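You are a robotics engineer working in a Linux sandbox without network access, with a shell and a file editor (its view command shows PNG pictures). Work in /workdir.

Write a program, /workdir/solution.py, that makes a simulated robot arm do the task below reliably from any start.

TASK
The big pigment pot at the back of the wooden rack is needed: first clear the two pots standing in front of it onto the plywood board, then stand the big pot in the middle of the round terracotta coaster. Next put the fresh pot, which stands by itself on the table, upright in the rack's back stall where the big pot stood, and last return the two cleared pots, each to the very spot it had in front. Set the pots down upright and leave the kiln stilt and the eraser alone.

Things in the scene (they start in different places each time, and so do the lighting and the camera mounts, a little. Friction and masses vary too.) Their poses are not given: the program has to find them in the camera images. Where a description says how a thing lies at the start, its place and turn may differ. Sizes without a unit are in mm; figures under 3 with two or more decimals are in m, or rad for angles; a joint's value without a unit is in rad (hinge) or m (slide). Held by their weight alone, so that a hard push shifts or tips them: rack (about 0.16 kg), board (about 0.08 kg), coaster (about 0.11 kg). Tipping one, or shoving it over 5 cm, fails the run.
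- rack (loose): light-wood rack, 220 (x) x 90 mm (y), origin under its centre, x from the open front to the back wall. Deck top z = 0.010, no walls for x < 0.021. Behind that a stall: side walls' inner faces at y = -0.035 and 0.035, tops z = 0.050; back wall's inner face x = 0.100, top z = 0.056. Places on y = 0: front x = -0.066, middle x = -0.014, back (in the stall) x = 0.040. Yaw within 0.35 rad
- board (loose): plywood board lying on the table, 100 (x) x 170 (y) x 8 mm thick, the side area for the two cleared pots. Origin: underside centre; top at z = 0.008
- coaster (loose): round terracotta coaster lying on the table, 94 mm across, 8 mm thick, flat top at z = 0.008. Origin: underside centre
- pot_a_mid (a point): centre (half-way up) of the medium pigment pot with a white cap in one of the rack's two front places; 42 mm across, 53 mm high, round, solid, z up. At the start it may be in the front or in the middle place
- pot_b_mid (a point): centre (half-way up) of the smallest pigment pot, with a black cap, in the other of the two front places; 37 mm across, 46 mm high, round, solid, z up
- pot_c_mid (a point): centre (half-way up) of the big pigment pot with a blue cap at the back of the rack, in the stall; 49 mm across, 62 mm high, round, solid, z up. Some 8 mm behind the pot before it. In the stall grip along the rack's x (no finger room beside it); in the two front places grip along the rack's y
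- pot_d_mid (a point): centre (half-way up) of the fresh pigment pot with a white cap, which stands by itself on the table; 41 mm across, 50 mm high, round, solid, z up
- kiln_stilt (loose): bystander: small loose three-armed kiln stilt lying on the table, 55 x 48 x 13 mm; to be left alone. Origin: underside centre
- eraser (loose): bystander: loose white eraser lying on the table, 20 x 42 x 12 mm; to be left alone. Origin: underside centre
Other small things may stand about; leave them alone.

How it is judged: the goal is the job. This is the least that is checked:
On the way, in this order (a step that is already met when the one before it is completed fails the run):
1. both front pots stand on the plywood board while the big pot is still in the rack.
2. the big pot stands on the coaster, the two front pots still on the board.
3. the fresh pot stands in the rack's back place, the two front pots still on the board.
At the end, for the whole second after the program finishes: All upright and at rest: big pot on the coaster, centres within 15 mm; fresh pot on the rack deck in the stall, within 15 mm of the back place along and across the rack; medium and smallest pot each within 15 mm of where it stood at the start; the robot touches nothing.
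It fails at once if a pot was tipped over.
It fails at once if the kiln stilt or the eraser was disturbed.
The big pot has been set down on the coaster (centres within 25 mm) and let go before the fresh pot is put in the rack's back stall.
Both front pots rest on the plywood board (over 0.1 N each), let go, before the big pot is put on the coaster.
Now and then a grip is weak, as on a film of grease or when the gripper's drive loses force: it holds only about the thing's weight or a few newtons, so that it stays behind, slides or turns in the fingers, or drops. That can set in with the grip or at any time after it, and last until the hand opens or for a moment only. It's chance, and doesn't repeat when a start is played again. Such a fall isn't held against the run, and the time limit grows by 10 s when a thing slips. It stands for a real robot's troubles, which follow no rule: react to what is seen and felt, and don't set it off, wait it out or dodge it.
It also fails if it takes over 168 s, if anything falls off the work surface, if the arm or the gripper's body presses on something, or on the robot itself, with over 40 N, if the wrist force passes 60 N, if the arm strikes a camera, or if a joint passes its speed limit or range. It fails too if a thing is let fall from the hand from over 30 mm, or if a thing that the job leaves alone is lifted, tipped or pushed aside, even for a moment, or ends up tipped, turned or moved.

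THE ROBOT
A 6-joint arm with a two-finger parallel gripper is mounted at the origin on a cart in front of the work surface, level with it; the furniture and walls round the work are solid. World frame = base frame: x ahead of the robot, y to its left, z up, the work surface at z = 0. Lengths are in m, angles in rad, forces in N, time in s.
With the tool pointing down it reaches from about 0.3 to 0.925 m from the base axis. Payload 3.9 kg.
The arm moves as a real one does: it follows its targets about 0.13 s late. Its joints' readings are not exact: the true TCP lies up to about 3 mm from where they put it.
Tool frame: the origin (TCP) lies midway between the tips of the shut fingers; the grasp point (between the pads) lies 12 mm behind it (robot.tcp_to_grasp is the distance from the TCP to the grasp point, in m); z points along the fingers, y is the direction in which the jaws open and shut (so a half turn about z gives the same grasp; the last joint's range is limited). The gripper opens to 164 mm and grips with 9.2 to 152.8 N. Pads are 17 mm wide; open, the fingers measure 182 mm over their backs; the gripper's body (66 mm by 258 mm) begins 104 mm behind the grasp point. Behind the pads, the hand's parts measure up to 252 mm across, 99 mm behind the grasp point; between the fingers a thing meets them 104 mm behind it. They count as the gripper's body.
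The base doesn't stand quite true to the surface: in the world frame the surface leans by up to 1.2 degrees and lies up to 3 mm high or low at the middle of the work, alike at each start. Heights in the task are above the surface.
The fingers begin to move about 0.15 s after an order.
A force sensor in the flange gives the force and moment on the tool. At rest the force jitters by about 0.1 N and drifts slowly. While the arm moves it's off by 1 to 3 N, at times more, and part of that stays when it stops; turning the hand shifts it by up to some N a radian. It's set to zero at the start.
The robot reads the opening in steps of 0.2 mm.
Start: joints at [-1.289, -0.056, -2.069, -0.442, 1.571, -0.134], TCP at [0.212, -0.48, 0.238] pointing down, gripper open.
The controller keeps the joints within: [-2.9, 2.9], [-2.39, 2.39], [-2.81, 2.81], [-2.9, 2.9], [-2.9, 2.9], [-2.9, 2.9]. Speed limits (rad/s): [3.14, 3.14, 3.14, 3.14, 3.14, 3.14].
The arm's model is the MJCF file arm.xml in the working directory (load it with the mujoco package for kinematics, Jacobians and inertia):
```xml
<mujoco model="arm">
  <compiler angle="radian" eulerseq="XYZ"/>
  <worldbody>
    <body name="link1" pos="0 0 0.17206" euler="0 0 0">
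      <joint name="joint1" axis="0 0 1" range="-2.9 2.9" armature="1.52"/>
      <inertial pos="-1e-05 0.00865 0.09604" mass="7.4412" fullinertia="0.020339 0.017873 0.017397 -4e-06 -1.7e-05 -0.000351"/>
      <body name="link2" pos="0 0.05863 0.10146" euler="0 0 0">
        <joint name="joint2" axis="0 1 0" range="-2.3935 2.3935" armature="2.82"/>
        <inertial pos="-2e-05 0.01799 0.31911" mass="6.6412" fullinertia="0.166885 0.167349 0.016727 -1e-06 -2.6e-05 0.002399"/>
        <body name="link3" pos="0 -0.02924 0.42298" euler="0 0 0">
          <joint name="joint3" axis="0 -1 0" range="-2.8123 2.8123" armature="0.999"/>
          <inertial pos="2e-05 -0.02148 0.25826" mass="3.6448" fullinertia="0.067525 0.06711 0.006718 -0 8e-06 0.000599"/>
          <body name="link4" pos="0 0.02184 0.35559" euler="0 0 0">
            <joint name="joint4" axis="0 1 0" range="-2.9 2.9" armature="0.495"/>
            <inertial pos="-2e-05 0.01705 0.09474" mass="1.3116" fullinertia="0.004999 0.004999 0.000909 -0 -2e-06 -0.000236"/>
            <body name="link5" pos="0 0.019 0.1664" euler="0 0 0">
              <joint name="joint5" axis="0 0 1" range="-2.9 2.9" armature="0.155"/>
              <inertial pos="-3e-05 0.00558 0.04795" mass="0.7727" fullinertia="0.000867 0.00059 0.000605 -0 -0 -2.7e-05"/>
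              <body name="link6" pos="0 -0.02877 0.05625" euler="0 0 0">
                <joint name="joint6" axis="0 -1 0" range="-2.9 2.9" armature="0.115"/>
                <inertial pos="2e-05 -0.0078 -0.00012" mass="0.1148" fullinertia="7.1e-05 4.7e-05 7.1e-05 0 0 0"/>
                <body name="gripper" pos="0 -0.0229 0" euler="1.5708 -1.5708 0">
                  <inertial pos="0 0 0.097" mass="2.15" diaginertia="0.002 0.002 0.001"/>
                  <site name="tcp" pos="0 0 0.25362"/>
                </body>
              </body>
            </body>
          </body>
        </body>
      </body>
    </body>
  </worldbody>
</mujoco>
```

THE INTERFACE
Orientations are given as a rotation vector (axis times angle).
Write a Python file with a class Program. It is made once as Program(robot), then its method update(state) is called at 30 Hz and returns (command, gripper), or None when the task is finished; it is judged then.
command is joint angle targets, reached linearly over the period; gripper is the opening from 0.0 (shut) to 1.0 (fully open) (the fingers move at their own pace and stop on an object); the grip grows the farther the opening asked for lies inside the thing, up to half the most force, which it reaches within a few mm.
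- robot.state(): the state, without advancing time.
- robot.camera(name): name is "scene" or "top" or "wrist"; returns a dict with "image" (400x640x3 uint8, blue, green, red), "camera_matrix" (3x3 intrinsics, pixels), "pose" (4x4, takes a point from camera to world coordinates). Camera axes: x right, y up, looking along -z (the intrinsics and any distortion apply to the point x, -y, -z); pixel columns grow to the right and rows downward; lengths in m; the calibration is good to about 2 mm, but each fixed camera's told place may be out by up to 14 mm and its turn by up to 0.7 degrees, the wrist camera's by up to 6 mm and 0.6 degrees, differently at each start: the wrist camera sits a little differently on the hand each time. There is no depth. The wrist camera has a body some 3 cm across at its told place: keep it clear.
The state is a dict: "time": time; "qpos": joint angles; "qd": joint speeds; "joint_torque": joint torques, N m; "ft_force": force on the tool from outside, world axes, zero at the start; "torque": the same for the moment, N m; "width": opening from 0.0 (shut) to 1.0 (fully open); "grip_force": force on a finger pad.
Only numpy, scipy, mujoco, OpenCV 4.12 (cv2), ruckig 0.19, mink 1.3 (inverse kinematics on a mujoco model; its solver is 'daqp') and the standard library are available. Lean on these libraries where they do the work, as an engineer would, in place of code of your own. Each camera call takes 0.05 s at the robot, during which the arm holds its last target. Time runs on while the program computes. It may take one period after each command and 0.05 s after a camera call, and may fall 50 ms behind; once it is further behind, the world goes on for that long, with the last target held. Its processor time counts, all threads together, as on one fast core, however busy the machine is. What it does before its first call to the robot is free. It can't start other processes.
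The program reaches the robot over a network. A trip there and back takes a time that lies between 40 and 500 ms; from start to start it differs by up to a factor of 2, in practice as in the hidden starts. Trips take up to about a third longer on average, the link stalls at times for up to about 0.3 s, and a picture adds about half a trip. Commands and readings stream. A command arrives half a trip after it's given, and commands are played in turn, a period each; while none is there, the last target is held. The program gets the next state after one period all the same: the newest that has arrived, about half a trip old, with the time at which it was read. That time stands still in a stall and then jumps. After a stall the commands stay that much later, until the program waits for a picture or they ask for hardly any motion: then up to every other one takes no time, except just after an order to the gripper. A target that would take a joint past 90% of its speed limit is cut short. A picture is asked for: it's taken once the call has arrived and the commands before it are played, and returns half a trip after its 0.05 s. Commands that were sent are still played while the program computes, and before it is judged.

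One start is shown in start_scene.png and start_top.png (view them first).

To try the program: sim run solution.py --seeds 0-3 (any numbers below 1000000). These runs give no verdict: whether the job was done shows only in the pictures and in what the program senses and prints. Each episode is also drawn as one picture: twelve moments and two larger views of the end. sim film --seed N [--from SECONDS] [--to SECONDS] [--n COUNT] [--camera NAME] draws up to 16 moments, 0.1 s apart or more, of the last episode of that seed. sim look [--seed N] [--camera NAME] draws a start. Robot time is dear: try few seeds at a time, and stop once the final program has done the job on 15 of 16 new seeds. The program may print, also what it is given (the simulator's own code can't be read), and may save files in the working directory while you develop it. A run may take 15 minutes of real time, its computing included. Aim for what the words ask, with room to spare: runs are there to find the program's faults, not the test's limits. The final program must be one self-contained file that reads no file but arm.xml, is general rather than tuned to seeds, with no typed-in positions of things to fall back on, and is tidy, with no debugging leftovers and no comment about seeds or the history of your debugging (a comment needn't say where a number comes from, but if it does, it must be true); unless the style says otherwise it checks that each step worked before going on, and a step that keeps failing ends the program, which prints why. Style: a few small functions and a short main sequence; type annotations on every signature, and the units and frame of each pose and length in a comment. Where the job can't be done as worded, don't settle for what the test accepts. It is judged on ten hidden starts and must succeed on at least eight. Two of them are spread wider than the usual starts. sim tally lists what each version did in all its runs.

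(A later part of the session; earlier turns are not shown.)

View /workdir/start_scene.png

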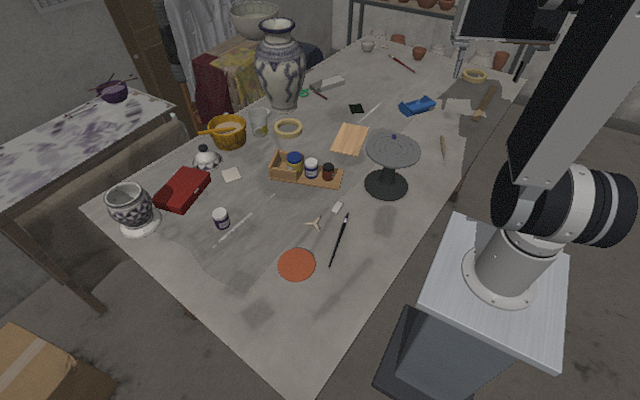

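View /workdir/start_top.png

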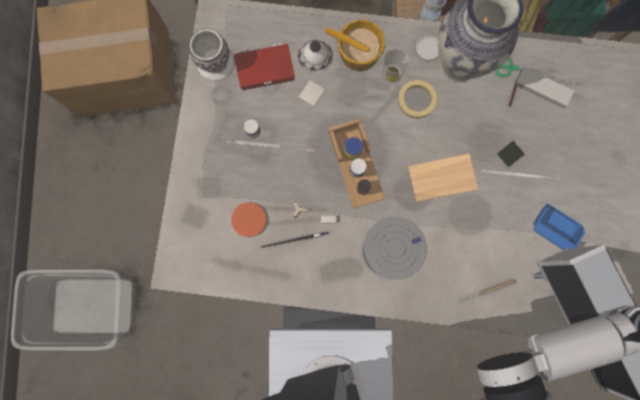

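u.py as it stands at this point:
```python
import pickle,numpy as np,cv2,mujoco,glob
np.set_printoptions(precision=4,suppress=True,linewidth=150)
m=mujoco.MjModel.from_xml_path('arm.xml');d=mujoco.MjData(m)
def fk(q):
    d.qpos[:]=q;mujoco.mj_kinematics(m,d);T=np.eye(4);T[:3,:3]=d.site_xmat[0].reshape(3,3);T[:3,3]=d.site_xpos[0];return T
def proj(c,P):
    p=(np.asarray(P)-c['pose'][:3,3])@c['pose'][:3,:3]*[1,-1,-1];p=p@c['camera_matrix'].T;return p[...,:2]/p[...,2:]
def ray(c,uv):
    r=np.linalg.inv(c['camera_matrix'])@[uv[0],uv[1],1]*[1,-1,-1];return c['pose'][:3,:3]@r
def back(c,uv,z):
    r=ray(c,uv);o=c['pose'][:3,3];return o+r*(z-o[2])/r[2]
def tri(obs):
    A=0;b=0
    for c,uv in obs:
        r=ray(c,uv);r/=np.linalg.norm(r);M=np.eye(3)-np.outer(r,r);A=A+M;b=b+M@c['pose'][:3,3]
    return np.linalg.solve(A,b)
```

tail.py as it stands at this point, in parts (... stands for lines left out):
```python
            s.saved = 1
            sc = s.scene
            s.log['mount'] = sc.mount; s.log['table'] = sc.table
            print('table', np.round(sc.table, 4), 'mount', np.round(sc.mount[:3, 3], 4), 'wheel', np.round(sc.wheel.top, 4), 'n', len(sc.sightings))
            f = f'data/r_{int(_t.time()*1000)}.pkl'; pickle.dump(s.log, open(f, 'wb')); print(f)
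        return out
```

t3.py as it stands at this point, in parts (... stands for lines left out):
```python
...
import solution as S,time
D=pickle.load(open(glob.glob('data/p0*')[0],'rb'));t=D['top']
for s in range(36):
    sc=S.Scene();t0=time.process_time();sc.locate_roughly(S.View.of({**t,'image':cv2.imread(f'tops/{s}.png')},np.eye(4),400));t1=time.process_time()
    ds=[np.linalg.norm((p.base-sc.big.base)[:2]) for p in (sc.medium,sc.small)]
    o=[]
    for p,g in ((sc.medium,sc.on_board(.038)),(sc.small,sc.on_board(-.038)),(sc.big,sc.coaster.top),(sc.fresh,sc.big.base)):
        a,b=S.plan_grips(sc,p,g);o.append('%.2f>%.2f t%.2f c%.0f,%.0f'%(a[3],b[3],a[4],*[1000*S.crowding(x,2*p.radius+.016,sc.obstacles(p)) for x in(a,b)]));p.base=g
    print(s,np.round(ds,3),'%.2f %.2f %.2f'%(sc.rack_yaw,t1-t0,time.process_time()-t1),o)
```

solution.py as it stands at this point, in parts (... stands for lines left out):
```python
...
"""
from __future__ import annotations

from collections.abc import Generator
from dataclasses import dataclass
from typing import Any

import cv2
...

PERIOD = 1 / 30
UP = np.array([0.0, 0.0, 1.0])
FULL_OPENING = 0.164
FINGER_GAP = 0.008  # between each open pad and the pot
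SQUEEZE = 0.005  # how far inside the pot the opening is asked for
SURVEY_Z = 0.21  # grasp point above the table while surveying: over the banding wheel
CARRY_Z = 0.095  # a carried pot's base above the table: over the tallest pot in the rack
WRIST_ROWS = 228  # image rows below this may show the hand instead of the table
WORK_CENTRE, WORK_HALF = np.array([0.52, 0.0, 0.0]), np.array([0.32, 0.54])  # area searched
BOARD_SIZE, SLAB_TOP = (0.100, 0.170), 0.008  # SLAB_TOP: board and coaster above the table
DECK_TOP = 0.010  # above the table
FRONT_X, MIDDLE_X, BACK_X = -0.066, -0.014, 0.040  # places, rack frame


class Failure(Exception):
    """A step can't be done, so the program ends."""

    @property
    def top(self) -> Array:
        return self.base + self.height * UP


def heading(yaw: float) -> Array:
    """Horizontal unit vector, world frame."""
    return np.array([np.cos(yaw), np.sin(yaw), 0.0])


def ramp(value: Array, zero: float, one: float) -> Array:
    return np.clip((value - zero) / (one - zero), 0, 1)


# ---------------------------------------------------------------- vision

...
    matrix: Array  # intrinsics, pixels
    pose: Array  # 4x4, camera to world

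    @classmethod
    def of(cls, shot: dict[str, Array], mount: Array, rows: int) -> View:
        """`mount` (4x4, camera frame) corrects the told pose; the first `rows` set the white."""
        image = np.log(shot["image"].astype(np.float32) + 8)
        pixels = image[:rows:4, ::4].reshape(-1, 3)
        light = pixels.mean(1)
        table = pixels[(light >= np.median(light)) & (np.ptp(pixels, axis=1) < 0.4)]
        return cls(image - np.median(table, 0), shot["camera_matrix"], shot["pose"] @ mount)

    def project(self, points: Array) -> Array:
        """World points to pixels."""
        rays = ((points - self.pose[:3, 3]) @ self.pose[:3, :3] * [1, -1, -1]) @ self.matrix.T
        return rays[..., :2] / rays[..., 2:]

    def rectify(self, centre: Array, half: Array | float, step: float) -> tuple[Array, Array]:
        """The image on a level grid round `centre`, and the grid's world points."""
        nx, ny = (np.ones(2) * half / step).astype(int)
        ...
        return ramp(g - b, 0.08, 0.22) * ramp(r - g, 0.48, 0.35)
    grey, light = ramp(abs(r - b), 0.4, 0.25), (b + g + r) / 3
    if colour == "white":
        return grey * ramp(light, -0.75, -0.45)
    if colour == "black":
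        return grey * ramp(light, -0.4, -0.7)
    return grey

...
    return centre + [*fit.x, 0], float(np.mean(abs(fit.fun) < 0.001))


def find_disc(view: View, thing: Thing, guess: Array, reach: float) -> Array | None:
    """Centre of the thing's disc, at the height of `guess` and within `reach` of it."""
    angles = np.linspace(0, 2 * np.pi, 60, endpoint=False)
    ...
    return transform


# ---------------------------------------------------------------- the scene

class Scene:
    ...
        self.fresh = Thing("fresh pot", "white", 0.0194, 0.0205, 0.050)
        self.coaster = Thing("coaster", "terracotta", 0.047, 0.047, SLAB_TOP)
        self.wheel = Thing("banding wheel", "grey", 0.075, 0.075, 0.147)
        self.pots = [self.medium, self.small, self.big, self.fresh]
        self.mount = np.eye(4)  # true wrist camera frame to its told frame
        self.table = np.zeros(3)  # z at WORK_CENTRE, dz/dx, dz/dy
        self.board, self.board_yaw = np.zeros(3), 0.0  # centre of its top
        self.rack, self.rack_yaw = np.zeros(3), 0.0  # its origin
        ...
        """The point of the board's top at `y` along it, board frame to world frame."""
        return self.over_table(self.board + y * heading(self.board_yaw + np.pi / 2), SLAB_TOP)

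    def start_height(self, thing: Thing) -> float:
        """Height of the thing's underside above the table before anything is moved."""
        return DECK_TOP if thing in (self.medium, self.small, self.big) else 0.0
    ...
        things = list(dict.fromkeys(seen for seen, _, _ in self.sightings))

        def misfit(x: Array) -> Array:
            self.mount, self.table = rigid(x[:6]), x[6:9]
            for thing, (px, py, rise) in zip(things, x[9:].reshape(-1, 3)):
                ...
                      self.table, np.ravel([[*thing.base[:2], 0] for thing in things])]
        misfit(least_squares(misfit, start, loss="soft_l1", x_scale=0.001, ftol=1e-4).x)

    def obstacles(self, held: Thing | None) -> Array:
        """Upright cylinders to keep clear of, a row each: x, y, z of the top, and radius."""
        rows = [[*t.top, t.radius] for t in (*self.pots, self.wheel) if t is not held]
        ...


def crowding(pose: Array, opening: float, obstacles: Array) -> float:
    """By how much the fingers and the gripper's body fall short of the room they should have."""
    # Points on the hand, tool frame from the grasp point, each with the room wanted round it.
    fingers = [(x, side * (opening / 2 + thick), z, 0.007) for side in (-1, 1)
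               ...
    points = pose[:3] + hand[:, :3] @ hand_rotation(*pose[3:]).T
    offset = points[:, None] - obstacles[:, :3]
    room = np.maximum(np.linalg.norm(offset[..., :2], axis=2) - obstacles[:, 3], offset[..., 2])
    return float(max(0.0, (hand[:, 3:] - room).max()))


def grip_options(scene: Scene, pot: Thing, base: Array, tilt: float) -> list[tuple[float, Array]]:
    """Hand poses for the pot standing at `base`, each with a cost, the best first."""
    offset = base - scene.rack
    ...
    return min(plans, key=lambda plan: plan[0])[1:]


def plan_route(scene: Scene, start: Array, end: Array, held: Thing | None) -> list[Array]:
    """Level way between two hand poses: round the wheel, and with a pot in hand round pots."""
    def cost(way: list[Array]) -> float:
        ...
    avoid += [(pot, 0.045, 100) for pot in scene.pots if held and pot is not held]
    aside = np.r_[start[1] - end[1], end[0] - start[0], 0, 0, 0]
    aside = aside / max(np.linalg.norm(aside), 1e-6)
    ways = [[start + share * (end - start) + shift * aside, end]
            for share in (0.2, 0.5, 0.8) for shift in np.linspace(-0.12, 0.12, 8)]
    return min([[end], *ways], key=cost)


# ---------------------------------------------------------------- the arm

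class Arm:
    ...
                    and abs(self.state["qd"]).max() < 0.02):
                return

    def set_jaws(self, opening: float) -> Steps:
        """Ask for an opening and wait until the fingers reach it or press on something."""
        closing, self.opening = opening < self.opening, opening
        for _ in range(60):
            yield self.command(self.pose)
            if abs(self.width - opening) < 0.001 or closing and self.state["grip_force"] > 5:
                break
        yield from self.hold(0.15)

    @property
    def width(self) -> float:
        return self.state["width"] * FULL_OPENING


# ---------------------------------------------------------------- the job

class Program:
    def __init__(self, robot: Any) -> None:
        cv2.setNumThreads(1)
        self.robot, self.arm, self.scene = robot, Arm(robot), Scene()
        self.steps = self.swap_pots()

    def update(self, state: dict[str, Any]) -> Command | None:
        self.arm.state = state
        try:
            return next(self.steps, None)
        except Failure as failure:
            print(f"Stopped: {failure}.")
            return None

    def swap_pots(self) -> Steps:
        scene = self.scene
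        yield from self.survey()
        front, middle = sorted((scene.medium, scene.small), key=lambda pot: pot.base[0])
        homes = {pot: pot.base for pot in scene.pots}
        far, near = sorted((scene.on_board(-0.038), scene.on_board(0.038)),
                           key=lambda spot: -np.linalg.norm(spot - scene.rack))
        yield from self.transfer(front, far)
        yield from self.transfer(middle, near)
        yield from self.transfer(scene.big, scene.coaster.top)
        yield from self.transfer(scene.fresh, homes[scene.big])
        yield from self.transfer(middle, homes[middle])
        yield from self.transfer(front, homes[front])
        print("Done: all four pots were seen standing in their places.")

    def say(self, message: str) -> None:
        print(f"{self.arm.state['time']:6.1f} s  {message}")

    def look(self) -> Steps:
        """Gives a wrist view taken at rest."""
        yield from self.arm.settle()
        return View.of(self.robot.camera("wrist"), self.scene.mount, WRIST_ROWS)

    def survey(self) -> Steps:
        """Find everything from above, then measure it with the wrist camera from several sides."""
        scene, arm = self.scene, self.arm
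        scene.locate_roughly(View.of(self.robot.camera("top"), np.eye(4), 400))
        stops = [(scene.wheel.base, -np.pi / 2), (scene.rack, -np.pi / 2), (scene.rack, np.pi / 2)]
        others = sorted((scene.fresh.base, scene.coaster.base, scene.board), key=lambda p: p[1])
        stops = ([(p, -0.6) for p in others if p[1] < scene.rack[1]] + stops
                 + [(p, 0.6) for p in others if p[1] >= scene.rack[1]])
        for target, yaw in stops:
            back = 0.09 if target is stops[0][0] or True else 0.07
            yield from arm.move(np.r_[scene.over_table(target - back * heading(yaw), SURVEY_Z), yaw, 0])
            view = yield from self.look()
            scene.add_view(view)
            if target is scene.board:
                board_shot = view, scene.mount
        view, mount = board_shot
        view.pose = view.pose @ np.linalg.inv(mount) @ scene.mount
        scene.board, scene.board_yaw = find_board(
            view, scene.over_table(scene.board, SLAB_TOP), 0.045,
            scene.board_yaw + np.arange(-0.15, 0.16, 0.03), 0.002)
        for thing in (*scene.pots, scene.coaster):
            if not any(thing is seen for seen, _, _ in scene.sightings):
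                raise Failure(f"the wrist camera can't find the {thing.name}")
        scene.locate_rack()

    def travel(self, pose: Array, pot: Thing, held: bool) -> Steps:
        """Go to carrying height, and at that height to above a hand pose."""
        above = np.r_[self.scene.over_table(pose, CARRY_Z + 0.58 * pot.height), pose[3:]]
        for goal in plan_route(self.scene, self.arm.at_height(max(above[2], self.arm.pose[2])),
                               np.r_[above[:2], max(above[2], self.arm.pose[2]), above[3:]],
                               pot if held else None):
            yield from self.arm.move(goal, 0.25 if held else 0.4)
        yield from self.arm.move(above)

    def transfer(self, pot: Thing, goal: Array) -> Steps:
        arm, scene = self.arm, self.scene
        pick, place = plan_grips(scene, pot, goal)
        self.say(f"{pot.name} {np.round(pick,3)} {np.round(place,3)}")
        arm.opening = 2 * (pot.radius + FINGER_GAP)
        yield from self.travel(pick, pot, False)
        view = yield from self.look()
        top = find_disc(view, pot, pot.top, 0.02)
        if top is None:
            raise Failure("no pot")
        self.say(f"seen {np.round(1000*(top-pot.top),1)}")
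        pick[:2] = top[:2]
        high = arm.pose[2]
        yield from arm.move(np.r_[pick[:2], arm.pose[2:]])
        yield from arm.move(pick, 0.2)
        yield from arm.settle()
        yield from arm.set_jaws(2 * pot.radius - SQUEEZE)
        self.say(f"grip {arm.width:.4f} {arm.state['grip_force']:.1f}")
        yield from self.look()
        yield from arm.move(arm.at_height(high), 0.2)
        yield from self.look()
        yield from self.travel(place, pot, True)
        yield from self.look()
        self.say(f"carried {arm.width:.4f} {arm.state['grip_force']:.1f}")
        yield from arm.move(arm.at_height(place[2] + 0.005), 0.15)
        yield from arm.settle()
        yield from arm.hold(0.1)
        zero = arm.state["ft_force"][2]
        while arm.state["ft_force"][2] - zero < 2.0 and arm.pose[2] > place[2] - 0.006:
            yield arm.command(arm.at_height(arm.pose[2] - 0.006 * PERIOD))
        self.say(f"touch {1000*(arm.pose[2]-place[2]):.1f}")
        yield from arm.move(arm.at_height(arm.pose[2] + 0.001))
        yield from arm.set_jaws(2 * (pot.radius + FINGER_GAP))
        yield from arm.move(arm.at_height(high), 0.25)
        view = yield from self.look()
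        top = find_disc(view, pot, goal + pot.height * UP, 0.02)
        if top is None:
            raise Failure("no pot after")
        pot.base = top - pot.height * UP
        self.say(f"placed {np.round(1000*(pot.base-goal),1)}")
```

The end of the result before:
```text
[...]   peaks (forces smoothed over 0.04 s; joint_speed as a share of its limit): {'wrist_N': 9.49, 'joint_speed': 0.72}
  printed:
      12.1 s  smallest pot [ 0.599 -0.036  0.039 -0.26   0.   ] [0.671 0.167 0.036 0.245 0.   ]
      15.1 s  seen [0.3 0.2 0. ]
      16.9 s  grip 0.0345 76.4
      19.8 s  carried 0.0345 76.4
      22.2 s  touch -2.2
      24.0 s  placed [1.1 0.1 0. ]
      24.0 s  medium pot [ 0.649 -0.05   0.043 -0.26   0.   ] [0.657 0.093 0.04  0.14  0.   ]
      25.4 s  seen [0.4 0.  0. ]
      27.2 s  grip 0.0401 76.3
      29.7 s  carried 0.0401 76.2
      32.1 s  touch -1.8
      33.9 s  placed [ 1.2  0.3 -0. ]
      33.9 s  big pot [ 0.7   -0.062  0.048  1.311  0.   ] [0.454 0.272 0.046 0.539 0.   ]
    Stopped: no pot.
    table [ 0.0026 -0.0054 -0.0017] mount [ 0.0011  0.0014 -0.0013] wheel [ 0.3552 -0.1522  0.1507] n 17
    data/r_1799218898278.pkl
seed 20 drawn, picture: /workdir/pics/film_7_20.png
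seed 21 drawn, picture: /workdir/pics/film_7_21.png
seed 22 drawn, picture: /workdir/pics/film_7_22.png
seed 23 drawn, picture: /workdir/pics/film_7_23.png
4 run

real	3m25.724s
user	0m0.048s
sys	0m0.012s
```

```bash
cd /workdir; python -c "
from u import *
import solution as S
o=[]
for f,ks in (('data/r_1799218896213.pkl',[-1]),('data/r_1799218898278.pkl',[-1]),('data/r_1799218845244.pkl',[1,2,3,4,5,6])):
  L=pickle.load(open(f,'rb'))
  for k in ks:
    c=L['shots'][k][2];v=S.View.of(c,L['mount'],228)
    o.append(np.hstack([c['image'][:260],np.uint8(255*np.dstack([S.likeness(v.image,x) for x in('blue','white','wood')]))[:260]]))
cv2.imwrite('m.png',np.vstack(o))
"
```

View /workdir/m.png

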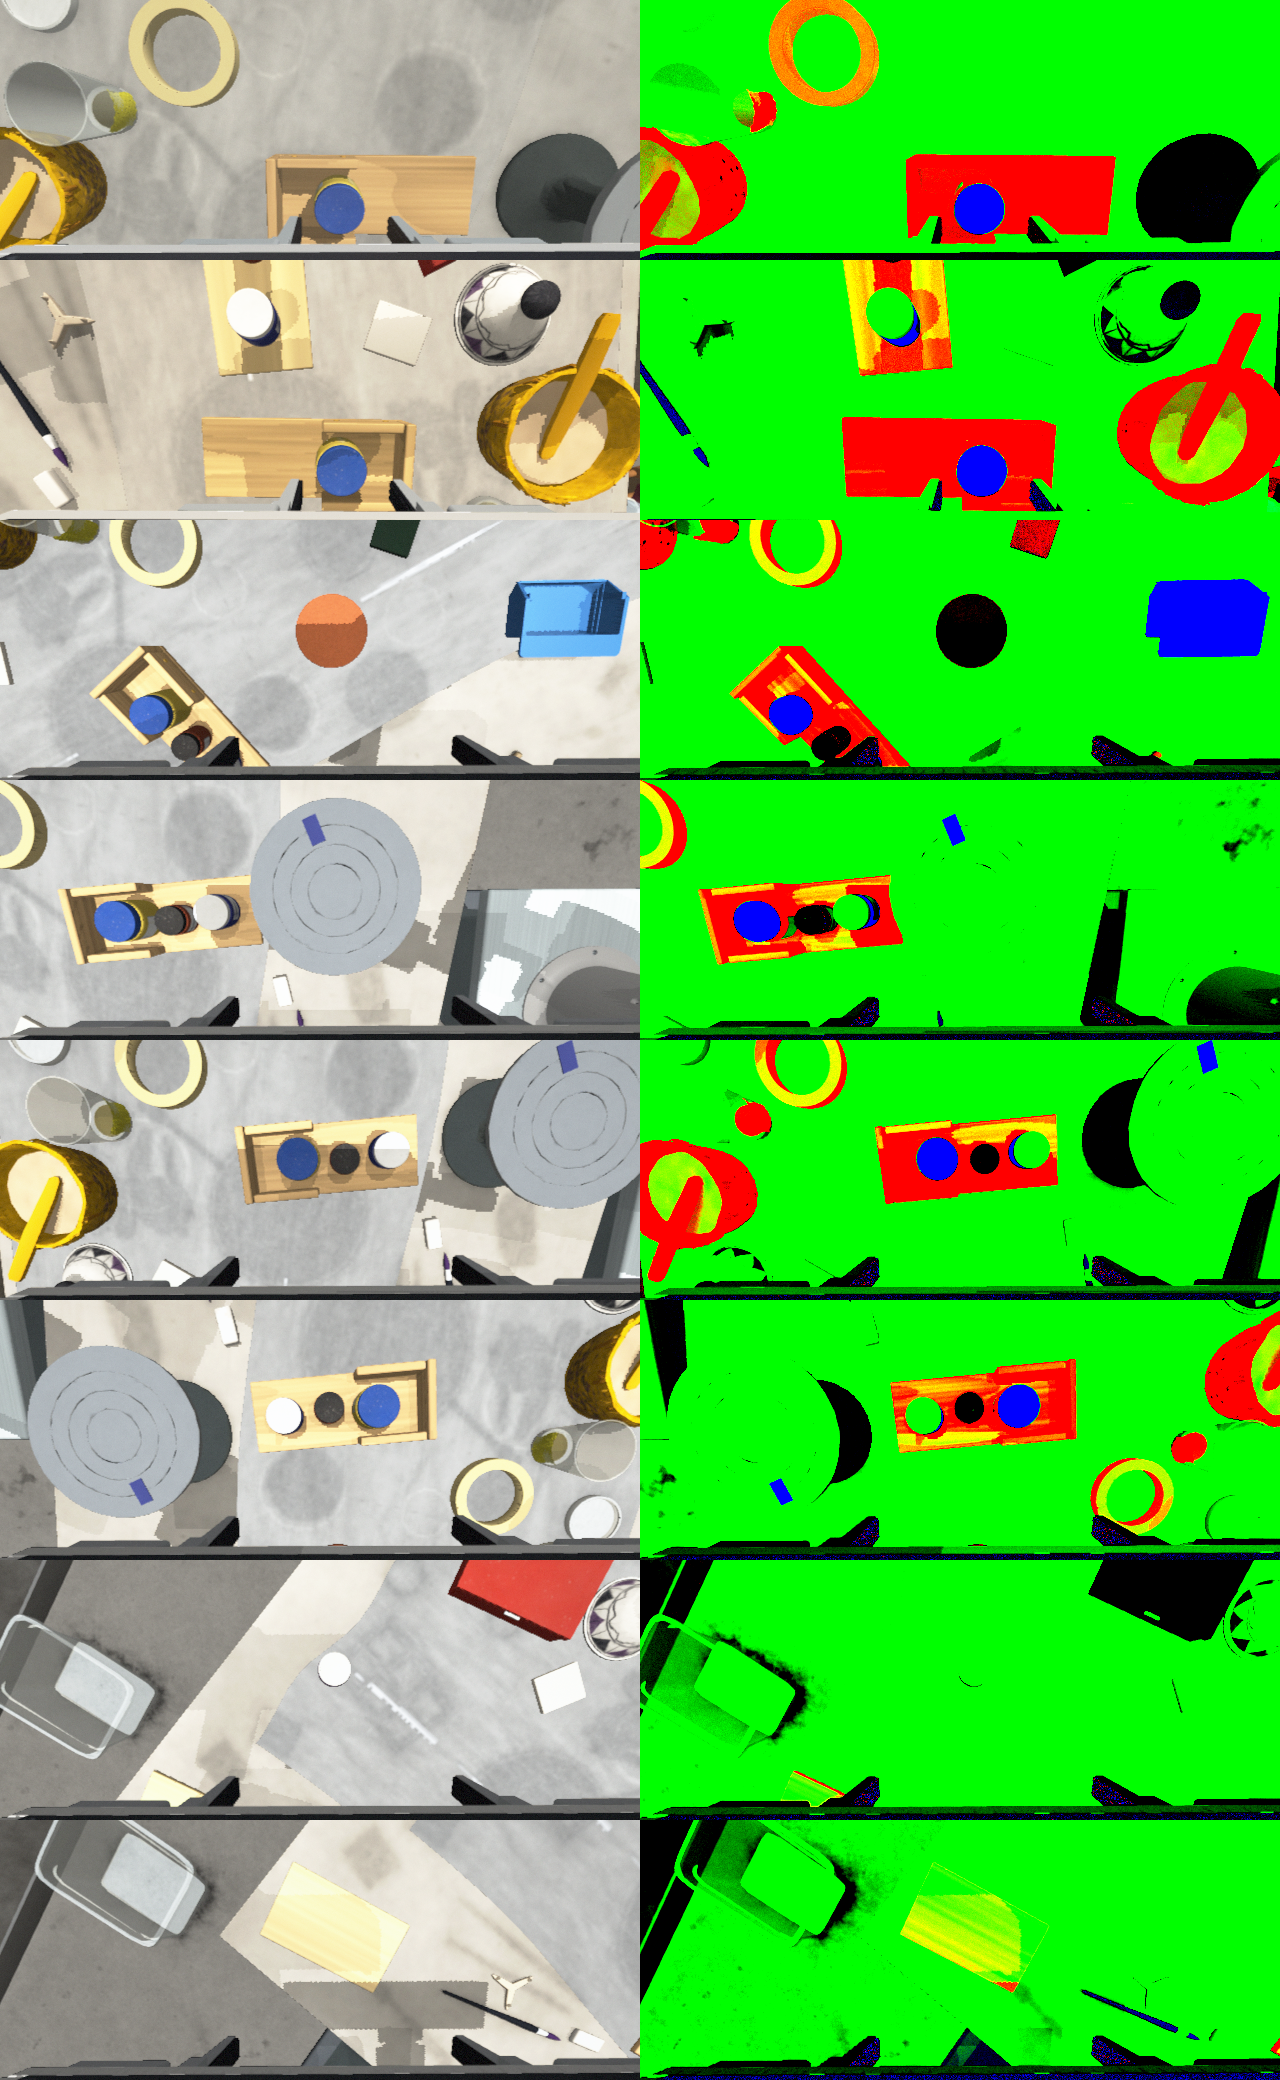

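```bash
cd /workdir; python - <<'E'
s=open('solution.py').read()
def rep(a,b,n=1):
    global s
    assert s.count(a)>=1,a
    s=s.replace(a,b)
def between(a,b,new):
    global s
    i=s.index(a);j=s.index(b,i) if b else len(s)
    s=s[:i]+new+s[j:]
between("FULL_OPENING = 0.164","BOARD_SIZE,",'''FULL_OPENING = 0.164
FINGER_GAP = 0.008  # between each open pad and the pot
SQUEEZE = 0.008  # how far inside the pot the opening is asked for
FIRM_GRIP = 30.0  # a pad force below this is a weak grip
GRIP_SHARE = 0.6  # of a pot's height: above its centre of mass, so that it hangs upright
SURVEY_Z = 0.21  # grasp point above the table while surveying: over the banding wheel
CARRY_Z = 0.095  # a carried pot's base above the table: over the tallest pot in the rack
FEEL_Z = 0.042  # the slow part of a set-down: more than a pot can slide and still be held
TOLERANCE = 0.006  # a pot this near its goal is in place
ATTEMPTS = 5  # per pot and move
WORK_CENTRE, WORK_HALF = np.array([0.52, 0.0, 0.0]), np.array([0.32, 0.54])  # area searched
''')
rep("FRONT_X, MIDDLE_X, BACK_X = -0.066, -0.014, 0.040  # places, rack frame","RACK_SIZE, BACK_X = (0.220, 0.090), 0.040  # BACK_X: the back place, rack frame")
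between("    @classmethod\n    def of","    def project",'''    @classmethod
    def of(cls, shot: dict[str, Array]) -> View:
        image = np.log(shot["image"].astype(np.float32) + 8)
        pixels = image[::4, ::4].reshape(-1, 3)
        light = pixels.mean(1)
        table = pixels[(light >= np.quantile(light, 0.7)) & (np.ptp(pixels, axis=1) < 0.4)]
        return cls(image - np.median(table, 0), shot["camera_matrix"], shot["pose"])

    def shifted(self, twist: Array) -> View:
        """The view with its pose corrected by a shift and a rotation vector, camera frame."""
        change = np.eye(4)
        change[:3, :3], change[:3, 3] = Rotation.from_rotvec(twist[3:]).as_matrix(), twist[:3]
        return replace(self, pose=self.pose @ change)

''')
rep("from dataclasses import dataclass","from dataclasses import dataclass, replace")
rep("ramp(light, -0.75, -0.45)","ramp(light, -1.0, -0.65)")
rep("ramp(light, -0.4, -0.7)","ramp(light, -0.3, -0.75)")
between("def find_disc","# ---------------------------------------------------------------- the scene",'''def find_board(view: View, centre: Array) -> tuple[Array, float]:
    """Centre of the board's top, at the height of `centre`, and the board's yaw."""
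    step, n = 0.005, 24
    patch, grid = view.rectify(centre, WORK_HALF + n * step, step)
    wood, yaws = likeness(patch, "wood"), np.arange(-1.5, 1.6, 0.1)
    y, x = np.mgrid[-n:n + 1, -n:n + 1] * step
    scores = []
    for yaw in yaws:
        along, across = x * np.cos(yaw) + y * np.sin(yaw), y * np.cos(yaw) - x * np.sin(yaw)
        outside = np.maximum(abs(along) - BOARD_SIZE[0] / 2, abs(across) - BOARD_SIZE[1] / 2)
        face = ramp(outside, step / 2, -step / 2)
        border = (outside < 0.016) * (1 - face)
        kernel = np.float32(face / face.sum() - 0.5 * border / border.sum())
        scores.append(cv2.filter2D(wood, -1, kernel)[n:-n, n:-n])
    k, row, column = np.unravel_index(np.argmax(scores), np.shape(scores))
    if scores[k][row, column] < 0.55:
        raise Failure("the plywood board can't be seen")
    return grid[n + row, n + column], float(yaws[k])


def moved_in_hand(gripped: View, now: View, pot: Thing, yaw: float) -> bool:
    """Whether the cap's rim has left the spot in the picture that it had when gripped."""
    arc = yaw + np.linspace(-0.8, 0.8, 30)  # the hand hides the rest of the rim
    before, _ = fit_rim(gripped, pot.top, pot.disc_radius, arc, 0.004)
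    after, on_rim = fit_rim(replace(gripped, image=now.image), before, pot.disc_radius, arc, 0.004)
    return on_rim < 0.5 or abs((after - before) @ heading(yaw)) > 0.001


''')
between("        self.mount = np.eye(4)","        self.table =","        self.mount = np.zeros(6)  # correction to the wrist camera's told pose, for View.shifted\n")
between("    def start_height","    def obstacles",'''    def surface_at(self, point: Array) -> Array:
        """The point of the deck, board, coaster or table at the x and y of `point`."""
        if within(point, self.rack, self.rack_yaw, RACK_SIZE):
            return self.over_table(point, DECK_TOP)
        on_slab = (within(point, self.board, self.board_yaw, BOARD_SIZE)
                   or distance(point, self.coaster.base) < self.coaster.radius)
        return self.over_table(point, SLAB_TOP if on_slab else 0.0)

    def start_height(self, thing: Thing) -> float:
        """Height of the thing's underside above the table before anything is moved."""
        return DECK_TOP if thing in (self.medium, self.small, self.big) else 0.0

    def find(self, view: View, thing: Thing, guess: Array, reach: Array | float,
             step: float = 0.0012) -> Array | None:
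        """Centre of the thing's disc at the height of `guess`, within `reach` of it in x and y."""
        score, grid = disc_scores(view, thing, guess, reach, max(step, thing.disc_radius / 30))
        for pot in self.pots:
            if pot is not thing and pot.base is not None:
                score = score * (np.linalg.norm(grid - pot.top, axis=2) > 0.028)
        if score.max() < 0.42:
            return None
        peak, rim = grid.reshape(-1, 3)[score.argmax()], np.arange(0, 2 * np.pi, 0.1)
        return fit_rim(view, peak, thing.disc_radius, rim, 2.5 * step)[0]

    def locate_from_above(self, view: View, thing: Thing) -> None:
        """Find a thing at its start in the top camera's picture."""
        guess, reach = WORK_CENTRE, WORK_HALF
        if thing in (self.small, self.medium):
            guess, reach = self.big.base - 0.075 * heading(0.0), np.array([0.05, 0.065])
        guess = self.over_table(guess, self.start_height(thing) + thing.height)
        top = self.find(view, thing, guess, reach, 0.0025)
        if top is None:
            raise Failure(f"the {thing.name} can't be seen")
        thing.base = top - thing.height * UP

    def locate_rack(self) -> None:
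        """The rack's pose follows from the row of pots in it."""
        front = min(self.medium.base, self.small.base, key=lambda base: base[0])
        along = self.big.base - front
        self.rack_yaw = float(np.arctan2(along[1], along[0]))
        self.rack = self.big.base - BACK_X * heading(self.rack_yaw)

    def add_view(self, told: View) -> None:
        """Sight all discs in a wrist view; refit the mount, the table and the things."""
        view = told.shifted(self.mount)
        for thing in self.things:
            centre = self.find(view, thing, thing.top, 0.02 if thing in self.sighted() else 0.04)
            if centre is not None:
                self.sightings.append((thing, told, view.project(centre)))
        things = self.sighted()

        def misfit(x: Array) -> Array:
            self.mount, self.table = x[:6], x[6:9]
            for thing, point in zip(things, x[9:].reshape(-1, 3)):
                thing.base = self.over_table(point, self.start_height(thing) + point[2])
            errors = [seen.shifted(self.mount).project(thing.top) - pixel
                      for thing, seen, pixel in self.sightings]
            leeway = [0.01 if thing is self.wheel else 0.0005 for thing in things]
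            return np.r_[np.ravel(errors) / 0.3, x[:3] / 0.004, x[3:6] / 0.007, x[6] / 0.002,
                         x[7:9] / 0.012, x[11::3] / leeway]

        start = np.r_[self.mount, self.table, np.ravel([[*t.base[:2], 0] for t in things])]
        misfit(least_squares(misfit, start, loss="soft_l1", x_scale=0.001, ftol=1e-4).x)

    def sighted(self) -> list[Thing]:
        return list(dict.fromkeys(thing for thing, _, _ in self.sightings))

    def registered(self, view: View, pixels: dict[Thing, Array]) -> View:
        """A fixed camera's view, corrected so that the measured things fall on their pixels."""
        def misfit(twist: Array) -> Array:
            errors = [view.shifted(twist).project(t.top) - pixels[t] for t in self.sighted()]
            return np.r_[np.ravel(errors) / 0.3, twist[:3] / 0.01, twist[3:] / 0.008]

        return view.shifted(least_squares(misfit, np.zeros(6), loss="soft_l1", x_scale=0.001).x)

''')
rep("        self.pots = [self.medium, self.small, self.big, self.fresh]\n","        self.pots = [self.big, self.small, self.medium, self.fresh]\n        self.things = [*self.pots, self.coaster, self.wheel]\n")
rep('''def ramp(''','''def distance(a: Array, b: Array) -> float:
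    """Between two points or poses, in x and y only."""
    return float(np.linalg.norm(a[:2] - b[:2]))


def within(point: Array, centre: Array, yaw: float, size: tuple[float, float]) -> bool:
    """Whether the point lies over a rectangle of `size` along and across `yaw`."""
    return all(abs((point - centre) @ heading(yaw + turn)) < length / 2
               for turn, length in zip((0, np.pi / 2), size))


def ramp(''')
rep('"""By how much the fingers and the gripper\'s body fall short of the room they should have."""','"""0 if the fingers and the gripper\'s body have all the room wanted, 1 if they touch."""')
rep("(hand[:, 3:] - room).max()","(1 - room / hand[:, 3:]).max()")
between("def grip_options","def plan_route",'''def best_grip(scene: Scene, pot: Thing, base: Array, tilt: float) -> tuple[float, Array]:
    """The cost and the hand pose of the best way to hold the pot when it stands at `base`."""
    turns = np.arange(-1.5, 1.51, 0.15)
    if not within(base, scene.rack, scene.rack_yaw, RACK_SIZE):
        wanted = [np.arctan2(base[1], base[0])]  # the wide body across the line from the robot
    elif distance(base, scene.in_rack(BACK_X + 0.02)) < 0.05:
        wanted, turns = scene.rack_yaw + np.array([-np.pi / 2, np.pi / 2]), (-0.15, 0.0, 0.15)
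    else:
        wanted = [scene.rack_yaw]
    obstacles, options = scene.obstacles(pot), []
    for yaw, turn in product(wanted, turns):
        pose = np.r_[base + pot.grip_height * UP, yaw + turn, tilt]
        crowded = crowding(pose, pot.opening, obstacles)
        cost = 6 * crowded + abs(turn) + 0.1 * abs(yaw) + 3 * abs(tilt)
        options.append((cost if crowded < 1 else np.inf, pose))
    return min(options, key=lambda option: option[0])


def plan_grips(scene: Scene, pot: Thing, goal: Array) -> tuple[Array, Array]:
    """Hand poses to pick the pot up and to set it down; they share a tilt to keep it upright."""
    plans = []
    for tilt in (0.0, -0.15, 0.15, -0.3, 0.3):
        (cost_a, pick), (cost_b, place) = (best_grip(scene, pot, base, tilt)
                                           for base in (pot.base, goal))
        plans.append((cost_a + cost_b, pick, place))
        if cost_a + cost_b < 1.0:
            break
    cost, pick, place = min(plans, key=lambda plan: plan[0])
    if cost == np.inf:
        raise Failure(f"there is no room for the hand round the {pot.name}")
    return pick, place


''')
rep("from typing import Any","from itertools import product\nfrom typing import Any")
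rep('''        return self.base + self.height * UP
''','''        return self.base + self.height * UP

    @property
    def grip_height(self) -> float:
        """Of the grasp point above the underside."""
        return GRIP_SHARE * self.height

    @property
    def opening(self) -> float:
        """Of the jaws, to pass down over it."""
        return 2 * (self.radius + FINGER_GAP)
''')
between("    ways = [[start + share","# ---------------------------------------------------------------- the arm",'''    vias = [start + share * (end - start) + shift * aside
            for share, shift in product((0.2, 0.5, 0.8), np.linspace(-0.12, 0.12, 8))]
    farthest = max(start[0], end[0], WORK_CENTRE[0] + 0.1)  # tall things stand at the back
    return min([[end]] + [[via, end] for via in vias if via[0] <= farthest], key=cost)


''')
between("    def set_jaws",None,'''    def set_jaws(self, opening: float) -> Steps:
        """Ask for an opening and wait until the fingers reach it or press on something."""
        closing, self.opening = opening < self.opening, opening
        for _ in range(45):
            yield self.command(self.pose)
            if abs(self.width - opening) < 0.001 or closing and self.grips_firmly():
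                break
        yield from self.hold(0.15)

    def feel_down(self, slow_below: float, lowest: float) -> Steps:
        """Lower the hand until it meets something, at most to `lowest` (world heights)."""
        yield from self.settle()
        while self.pose[2] > lowest:
            free, read_at = self.state["ft_force"][2], deque([-1.0], maxlen=3)
            while self.pose[2] > lowest and self.state["ft_force"][2] - free < 2.5:
                stalled = self.state["time"] == read_at[0]  # don't go on blind
                read_at.append(self.state["time"])
                speed = 0.0 if stalled else 0.007 if self.pose[2] < slow_below else 0.016
                yield self.command(self.at_height(self.pose[2] - speed * PERIOD))
            yield from self.hold(0.2)
            if self.state["ft_force"][2] - free > 3.0:  # it lasts, so it isn't the sensor's noise
                yield from self.move(self.at_height(self.pose[2] + 0.001))
                return

    @property
    def width(self) -> float:
        return self.state["width"] * FULL_OPENING

    def holds(self) -> bool:
        """Whether something keeps the fingers from closing."""
        return self.width > self.opening + 0.002

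    def grips_firmly(self) -> bool:
        return self.state["grip_force"] > FIRM_GRIP


# ---------------------------------------------------------------- the job

class Program:
    def __init__(self, robot: Any) -> None:
        cv2.setNumThreads(1)
        self.robot, self.arm, self.scene = robot, Arm(robot), Scene()
        self.steps = self.swap_pots()

    def update(self, state: dict[str, Any]) -> Command | None:
        self.arm.state = state
        try:
            return next(self.steps, None)
        except Failure as failure:
            self.say(f"Stopped: {failure}.")
            return None

    def swap_pots(self) -> Steps:
        """The main sequence."""
        scene = self.scene
        yield from self.survey()
        front, middle = sorted((scene.medium, scene.small), key=lambda pot: pot.base[0])
        near, far = sorted((scene.on_board(-0.038), scene.on_board(0.038)),
                           key=lambda spot: distance(spot, scene.rack))
        goals = {scene.big: scene.coaster.top, scene.fresh: scene.big.base,
                 middle: middle.base, front: front.base}
        for pot, goal in ((front, far), (middle, near), *goals.items()):
            yield from self.transfer(pot, goal)
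        yield from self.inspect(goals)
        self.say("Done: all four pots were seen standing in their places.")

    def transfer(self, pot: Thing, goal: Array) -> Steps:
        """Move a pot until it is seen standing with its base at `goal`."""
        yield from self.sight(pot, plan_grips(self.scene, pot, goal)[0][3])
        for _ in range(ATTEMPTS):
            pick, place = plan_grips(self.scene, pot, goal)
            try:
                gripped = yield from self.pick_up(pot, pick)
                yield from self.carry(pot, place)
                yield from self.set_down(pot, place, gripped, pick[3])
            except Slip as slip:
                self.say(f"The {pot.name} {slip}.")
            yield from self.sight(pot, self.arm.pose[3])
            if distance(pot.base, goal) < TOLERANCE:
                self.say(f"The {pot.name} stands {1000 * distance(pot.base, goal):.1f} mm "
                         "from its goal.")
                return
        raise Failure(f"the {pot.name} wasn't in place after {ATTEMPTS} attempts")

    def pick_up(self, pot: Thing, pick: Array) -> Steps:
        """Grip the pot at a hand pose and lift it; gives the wrist view taken as it was gripped."""
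        arm = self.arm
        yield from self.travel(self.above(pot, pick))
        yield from arm.move(pick, 0.2)
        yield from arm.settle()
        yield from arm.set_jaws(2 * pot.radius - SQUEEZE)
        if not (arm.holds() and arm.grips_firmly()):
            yield from self.let_go(pot)
            raise Slip("wasn't gripped firmly")
        gripped = yield from self.look()
        yield from arm.move(self.above(pot, pick), 0.2)
        lifted = yield from self.look()
        if not arm.holds():
            raise Slip("stayed behind")
        if not arm.grips_firmly() or moved_in_hand(gripped, lifted, pot, pick[3]):
            yield from self.set_down(pot, pick, gripped, pick[3])
            raise Slip("was slipping and has been put back")
        return gripped

    def carry(self, pot: Thing, place: Array) -> Steps:
        """Take the held pot to above a hand pose, noting where it was lost if it falls."""
        trail = deque([self.arm.pose], maxlen=10)  # the pot is about this many periods behind
        for command in self.travel(self.above(pot, place), pot):
            yield command
            if self.arm.holds():
                trail.append(self.arm.pose)
        yield from self.arm.settle()
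        if not self.arm.holds():
            pot.base = self.scene.surface_at(trail[0][:3])
            raise Slip("fell on the way")

    def set_down(self, pot: Thing, place: Array, gripped: View, gripped_yaw: float) -> Steps:
        """Lower the pot from above a hand pose until it stands, and let go."""
        arm = self.arm
        yield from arm.move(arm.at_height(place[2] + FEEL_Z), 0.2)
        slid = moved_in_hand(gripped, (yield from self.look()), pot, gripped_yaw)
        pot.base = place[:3] - pot.grip_height * UP
        if not arm.holds():
            raise Slip("fell while being lowered")
        if slid:
            self.say(f"The {pot.name} has moved in the fingers: feeling all the way down.")
        yield from arm.feel_down(place[2] + (FEEL_Z if slid else 0.007), place[2] - 0.008)
        yield from self.let_go(pot)

    def let_go(self, pot: Thing) -> Steps:
        yield from self.arm.set_jaws(pot.opening)
        yield from self.arm.move(self.above(pot, self.arm.pose), 0.25)

    def above(self, pot: Thing, pose: Array) -> Array:
        """The hand pose moved to the height at which the pot is carried."""
        return np.r_[self.scene.over_table(pose, CARRY_Z + pot.grip_height), pose[3:]]

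    def travel(self, goal: Array, held: Thing | None = None) -> Steps:
        """Go to a hand pose, crossing the table at the higher of the two ends' heights."""
        arm = self.arm
        if goal[2] - arm.pose[2] > 0.015:
            yield from arm.move(arm.at_height(goal[2]))
        end = np.r_[goal[:2], arm.pose[2], goal[3:]] if arm.pose[2] - goal[2] > 0.015 else goal
        for pose in (*plan_route(self.scene, arm.pose, end, held), goal):
            yield from arm.move(pose, 0.25 if held else 0.4)

    def look(self) -> Steps:
        """Gives a wrist view taken at rest, its pose corrected."""
        yield from self.arm.settle()
        return View.of(self.robot.camera("wrist")).shifted(self.scene.mount)

    def overlook(self, point: Array, yaw: float) -> Array:
        """The hand pose at surveying height that has `point` in the middle of the wrist view."""
        return np.r_[self.scene.over_table(point - 0.085 * heading(yaw), SURVEY_Z), yaw, 0.0]

    def sight(self, pot: Thing, yaw: float) -> Steps:
        """Hover over the pot with open jaws and measure where it stands; search if it's gone."""
        for search_yaw in (0.0, 1.0, -1.0, None):
            self.arm.opening = pot.opening
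            yield from self.travel(self.above(pot, np.r_[pot.base, yaw, 0.0]))
            if self.find_standing((yield from self.look()), pot, 0.015):
                return
            if search_yaw is not None:
                yield from self.travel(self.overlook(pot.base, search_yaw))
                self.find_standing((yield from self.look()), pot, 0.16)
        raise Failure(f"the {pot.name} can't be found standing upright")

    def find_standing(self, view: View, pot: Thing, reach: float) -> bool:
        """Update the pot's place if its cap is seen within `reach` of where it was."""
        top = self.scene.find(view, pot, pot.top, reach)
        if top is not None:
            pot.base = self.scene.surface_at(top)
        return top is not None

    def survey(self) -> Steps:
        """Find everything from above, then measure it with the wrist camera from several sides."""
        scene, top_view = self.scene, View.of(self.robot.camera("top"))
        for thing in scene.things:
            scene.locate_from_above(top_view, thing)
        scene.locate_rack()
        pixels = {thing: top_view.project(thing.top) for thing in scene.things}
        # Opposite headings over the rack show the camera's mount; pairs of views give heights.
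        sides = sorted((thing.base - [0, np.sign(thing.base[1]) * shift, 0]
                        for thing in (scene.fresh, scene.coaster) for shift in (0.0, 0.17)),
                       key=lambda point: point[1])
        stops = [*((point, 0.0) for point in sides if point[1] < -0.1),
                 (scene.wheel.base, -np.pi / 2), (scene.rack, -np.pi / 2), (scene.rack, np.pi / 2),
                 *((point, 0.0) for point in sides if point[1] >= -0.1)]
        for point, yaw in stops:
            yield from self.arm.move(self.overlook(point, yaw))
            yield from self.arm.settle()
            scene.add_view(View.of(self.robot.camera("wrist")))
        if len(scene.sighted()) < 4:
            raise Failure("the wrist camera sees too few of the things")
        top_view = scene.registered(top_view, pixels)
        for thing in scene.things:
            if thing not in scene.sighted():
                scene.locate_from_above(top_view, thing)
        scene.locate_rack()
        scene.board, scene.board_yaw = find_board(top_view, scene.over_table(WORK_CENTRE, SLAB_TOP))

    def inspect(self, goals: dict[Thing, Array]) -> Steps:
        """Check from above that no pot has left its goal since it was set down."""
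        scene, self.arm.opening = self.scene, FULL_OPENING
        for point, pots in ((scene.rack, (scene.fresh, scene.medium, scene.small)),
                            (scene.coaster.base, (scene.big,))):
            yield from self.travel(self.overlook(point, 0.0))
            view = yield from self.look()
            for pot in pots:
                if not self.find_standing(view, pot, 0.02) or distance(pot.base, goals[pot]) > 0.012:
                    raise Failure(f"the {pot.name} is no longer seen in its place")

    def say(self, message: str) -> None:
        print(f"{self.arm.state['time']:6.1f} s  {message}")
''')
rep("from collections.abc","from collections import deque\nfrom collections.abc")
open('solution.py','w').write(s)
t=open('tail.py').read().replace("sc.mount[:3, 3]","sc.mount")
open('tail.py','w').write(t)
E
cat > t3.py <<'E'
from u import *
import solution as S,time
D=pickle.load(open(glob.glob('data/p0*')[0],'rb'));t=D['top']
for s in range(36):
    sc=S.Scene();t0=time.process_time();v=S.View.of({**t,'image':cv2.imread(f'tops/{s}.png')})
    for th in sc.things: sc.locate_from_above(v,th)
    sc.locate_rack();sc.board,sc.board_yaw=S.find_board(v,S.WORK_CENTRE)
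    t1=time.process_time()
    ds=[np.linalg.norm((p.base-sc.big.base)[:2]) for p in (sc.medium,sc.small)]
    o=[]
    for p,g in ((sc.medium,sc.on_board(.038)),(sc.small,sc.on_board(-.038)),(sc.big,sc.coaster.top),(sc.fresh,sc.big.base)):
        a,b=S.plan_grips(sc,p,g);o.append('%.2f>%.2f t%.2f c%.1f,%.1f'%(a[3],b[3],a[4],*[S.crowding(x,2*p.radius+.016,sc.obstacles(p)) for x in(a,b)]));p.base=g
    print(s,np.round(ds,3),sc.board[:2],'%.2f %.2f %.2f'%(sc.rack_yaw,t1-t0,time.process_time()-t1),o)
E
OMP_NUM_THREADS=1 python t3.py | cut -c1-125
cat > t4.py <<'E'
from u import *
import solution as S,re
for f in sorted(glob.glob('data/r_*'))[:5]:
    L=pickle.load(open(f,'rb'));sh=L['shots'];sc=S.Scene();M=L['mount']
    tw=np.r_[M[:3,3],S.Rotation.from_matrix(M[:3,:3]).as_rotvec()]
    names=[m for _,m in L['say'] if 'pot [' in m]
    for k,m in enumerate(names):
        if 7+5*k+3>=len(sh): break
        pot=[p for p in sc.pots if m.startswith(p.name)][0];i=sh[8+5*k][0];pose=L['st'][i-1]['pose'];pot.base=pose[:3]-.58*pot.height*S.UP
        V=[S.View.of(sh[7+5*k+j][2]).shifted(tw) for j in (1,2,3)];arc=pose[3]+np.linspace(-.8,.8,30);h=S.heading(pose[3])
        b,sh0=S.fit_rim(V[0],pot.top,pot.disc_radius,arc,.004);o=['%.1f %.2f'%(1000*(b-pot.top)@h,sh0)]
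        for v in V[1:]:
            a,s_=S.fit_rim(S.replace(V[0],image=v.image),b,pot.disc_radius,arc,.004);o.append('%.2f %.2f'%(1000*(a-b)@h,s_))
        print(pot.name,o)
E
python t4.py
```

```text
0 [0.055 0.107] [ 0.525 -0.36 ] -0.30 1.16 0.03 ['-0.30>-0.55 t0.00 c0.0,0.0', '-0.30>-0.64 t0.00 c0.0,0.0', '1.27>0.72 t0.00
1 [0.053 0.108] [ 0.525 -0.385] 0.34 1.14 0.03 ['0.34>-0.59 t0.00 c0.0,0.0', '0.34>-0.67 t0.00 c0.0,0.0', '-1.23>0.44 t0.00 c
2 [0.054 0.107] [0.615 0.33 ] 0.08 1.17 0.03 ['0.08>0.54 t0.00 c0.0,0.0', '0.08>0.44 t0.00 c0.0,0.0', '-1.49>-0.52 t0.00 c0.0
3 [0.107 0.056] [0.435 0.34 ] 0.27 1.17 0.03 ['0.27>0.72 t0.00 c0.0,0.0', '0.27>0.61 t0.00 c0.0,0.0', '-1.30>0.18 t0.00 c0.0,
4 [0.105 0.055] [0.345 0.36 ] -0.25 1.15 0.03 ['-0.10>0.84 t0.00 c0.0,0.0', '-0.25>0.76 t0.00 c0.0,0.0', '1.32>0.49 t0.00 c0.
5 [0.054 0.106] [ 0.6  -0.29] -0.16 1.16 0.03 ['-0.16>-0.39 t0.00 c0.0,0.0', '-0.16>-0.51 t0.00 c0.0,0.0', '1.41>0.75 t0.00 c
6 [0.054 0.107] [0.725 0.17 ] -0.32 1.16 0.03 ['-0.32>0.27 t0.00 c0.0,0.0', '-0.32>0.19 t0.00 c0.0,0.0', '1.25>0.53 t0.00 c0.
7 [0.107 0.064] [0.7   0.205] -0.19 1.16 0.03 ['-0.19>0.34 t0.00 c0.0,0.0', '-0.19>0.23 t0.00 c0.0,0.0', '1.38>-0.60 t0.00 c0
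8 [0.104 0.055] [ 0.53 -0.27] 0.22 1.17 0.03 ['0.22>-0.41 t0.00 c0.0,0.0', '0.22>-0.53 t0.00 c0.0,0.0', '-1.35>0.42 t0.00 c0.
9 [0.102 0.054] [0.705 0.175] -0.17 1.16 0.04 ['-0.17>0.29 t0.00 c0.0,0.0', '-0.17>0.20 t0.00 c0.0,0.0', '1.40>-0.35 t0.00 c0
10 [0.102 0.054] [0.48  0.345] -0.22 1.19 0.03 ['-0.22>0.68 t0.00 c0.0,0.0', '-0.22>0.57 t0.00 c0.0,0.0', '1.36>-0.36 t0.00 c
11 [0.055 0.107] [ 0.455 -0.32 ] -0.12 1.17 0.04 ['-0.12>-0.55 t0.00 c0.0,0.0', '0.03>-0.67 t0.00 c0.0,0.0', '1.45>0.74 t0.00
12 [0.105 0.056] [0.455 0.365] -0.24 1.17 0.04 ['-0.24>0.71 t0.00 c0.0,0.0', '-0.24>0.64 t0.00 c0.0,0.0', '1.33>0.29 t0.00 c0
13 [0.052 0.106] [0.37  0.335] -0.14 1.17 0.03 ['-0.14>0.77 t0.00 c0.0,0.0', '-0.14>0.69 t0.00 c0.0,0.0', '1.43>-0.50 t0.00 c
14 [0.053 0.105] [ 0.555 -0.32 ] 0.31 1.17 0.03 ['0.31>-0.48 t0.00 c0.0,0.0', '0.31>-0.57 t0.00 c0.0,0.0', '-1.26>0.33 t0.00 
15 [0.054 0.113] [ 0.5  -0.31] -0.34 1.18 0.03 ['-0.34>-0.50 t0.00 c0.0,0.0', '0.11>-0.61 t0.00 c0.0,0.0', '1.23>0.65 t0.00 c
16 [0.053 0.111] [0.375 0.31 ] 0.29 1.17 0.03 ['0.29>0.75 t0.00 c0.0,0.0', '0.29>0.62 t0.00 c0.0,0.0', '-1.29>-0.42 t0.00 c0.
17 [0.055 0.109] [0.66 0.31] -0.05 1.19 0.03 ['-0.05>0.49 t0.00 c0.0,0.0', '-0.05>0.39 t0.00 c0.0,0.0', '1.52>0.57 t0.00 c0.0
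18 [0.104 0.059] [0.585 0.24 ] 0.19 1.19 0.03 ['0.19>0.45 t0.00 c0.0,0.0', '0.19>0.33 t0.00 c0.0,0.0', '-1.39>0.79 t0.00 c0.0
19 [0.103 0.054] [ 0.48 -0.36] 0.02 1.19 0.03 ['0.02>-0.58 t0.00 c0.0,0.0', '0.02>-0.70 t0.00 c0.0,0.0', '-1.55>0.63 t0.00 c0
20 [0.053 0.105] [0.415 0.35 ] 0.15 1.19 0.04 ['0.15>0.75 t0.00 c0.0,0.0', '0.15>0.64 t0.00 c0.0,0.0', '-1.42>-0.67 t0.00 c0.
21 [0.105 0.059] [0.555 0.28 ] -0.34 1.32 0.05 ['0.26>0.51 t0.00 c0.0,0.0', '-0.04>0.42 t0.00 c0.0,0.0', '1.24>-0.66 t0.00 c0
22 [0.104 0.054] [0.355 0.36 ] 0.08 1.35 0.05 ['0.08>0.85 t0.00 c0.0,0.0', '0.08>0.73 t0.00 c0.0,0.0', '-1.49>-0.55 t0.00 c0.
23 [0.051 0.104] [0.69 0.16] -0.28 1.29 0.07 ['-0.28>0.28 t0.00 c0.0,0.0', '-0.28>0.18 t0.00 c0.0,0.0', '1.29>0.56 t0.00 c0.0
24 [0.108 0.057] [0.42 0.3 ] 0.02 1.29 0.04 ['0.02>0.66 t0.00 c0.0,0.0', '0.02>0.57 t0.00 c0.0,0.0', '-1.55>-0.59 t0.00 c0.0,
25 [0.055 0.107] [ 0.545 -0.215] -0.13 1.26 0.04 ['-0.13>-0.31 t0.00 c0.0,0.0', '-0.13>-0.44 t0.00 c0.0,0.0', '1.44>0.29 t0.0
26 [0.103 0.056] [0.675 0.225] 0.22 1.42 0.05 ['0.22>0.37 t0.00 c0.0,0.0', '0.22>0.27 t0.00 c0.0,0.0', '-1.36>0.71 t0.00 c0.0
27 [0.105 0.055] [0.57 0.35] -0.19 1.57 0.05 ['-0.19>0.59 t0.00 c0.0,0.0', '-0.19>0.51 t0.00 c0.0,0.0', '1.39>0.24 t0.00 c0.0
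28 [0.105 0.065] [0.7  0.25] -0.28 1.47 0.09 ['-0.28>0.39 t0.00 c0.0,0.0', '-0.28>0.29 t0.00 c0.0,0.0', '1.29>-0.23 t0.00 c0.
29 [0.106 0.056] [0.645 0.15 ] -0.19 1.87 0.05 ['-0.19>0.28 t0.00 c0.0,0.0', '-0.19>0.17 t0.00 c0.0,0.0', '1.38>0.62 t0.00 c0
30 [0.104 0.056] [ 0.53 -0.34] 0.30 1.52 0.09 ['0.30>-0.53 t0.00 c0.0,0.0', '0.30>-0.61 t0.00 c0.0,0.0', '-1.27>0.67 t0.00 c0
31 [0.104 0.063] [0.69  0.205] -0.08 1.69 0.06 ['-0.08>0.33 t0.00 c0.0,0.0', '-0.08>0.24 t0.00 c0.0,0.0', '1.50>-0.54 t0.00 c
32 [0.103 0.055] [0.52 0.32] -0.07 1.81 0.05 ['-0.07>0.61 t0.00 c0.0,0.0', '-0.07>0.49 t0.00 c0.0,0.0', '1.50>-0.36 t0.00 c0.
33 [0.052 0.112] [0.64 0.23] -0.18 1.43 0.04 ['-0.18>0.40 t0.00 c0.0,0.0', '-0.18>0.29 t0.00 c0.0,0.0', '1.39>-0.50 t0.00 c0.
34 [0.108 0.062] [ 0.475 -0.385] 0.12 1.32 0.04 ['0.12>-0.64 t0.00 c0.0,0.0', '0.12>-0.71 t0.00 c0.0,0.0', '-1.45>0.63 t0.00 
35 [0.054 0.109] [0.445 0.305] 0.30 1.42 0.04 ['0.30>0.66 t0.00 c0.0,0.0', '0.30>0.53 t0.00 c0.0,0.0', '-1.27>-0.41 t0.00 c0.
medium pot ['-0.1 0.93', '-0.01 0.93', '-0.01 0.93']
smallest pot ['1.2 0.83', '-0.03 0.83', '-0.06 0.83']
big pot ['2.4 1.00', '-0.01 1.00', '0.04 0.97']
fresh pot ['-0.1 0.87', '0.02 0.90', '-0.01 1.00']
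smallest pot ['1.3 0.83', '-0.05 0.77', '-0.03 0.77']
medium pot ['-0.2 0.90', '0.02 0.93', '0.04 0.90']
smallest pot ['1.8 0.90', '0.14 0.77', '0.14 0.77']
medium pot ['2.7 1.00', '0.31 0.80', '-2.49 0.70']
smallest pot ['1.6 0.83', '1.91 0.63', '3.44 0.80']
medium pot ['2.6 0.90', '0.16 0.47', '0.04 0.43']
medium pot ['0.2 0.70', '-0.07 0.83', '0.02 0.57']
smallest pot ['1.3 0.77', '0.11 0.60', '0.12 0.60']
big pot ['2.0 1.00', '0.20 0.87', '-0.07 1.00']
fresh pot ['0.8 0.67', '-0.05 0.47', '0.36 0.63']
smallest pot ['1.1 0.73', '0.03 0.57', '0.04 0.57']
medium pot ['-0.1 0.57', '0.01 0.50', '-0.13 0.70']
```

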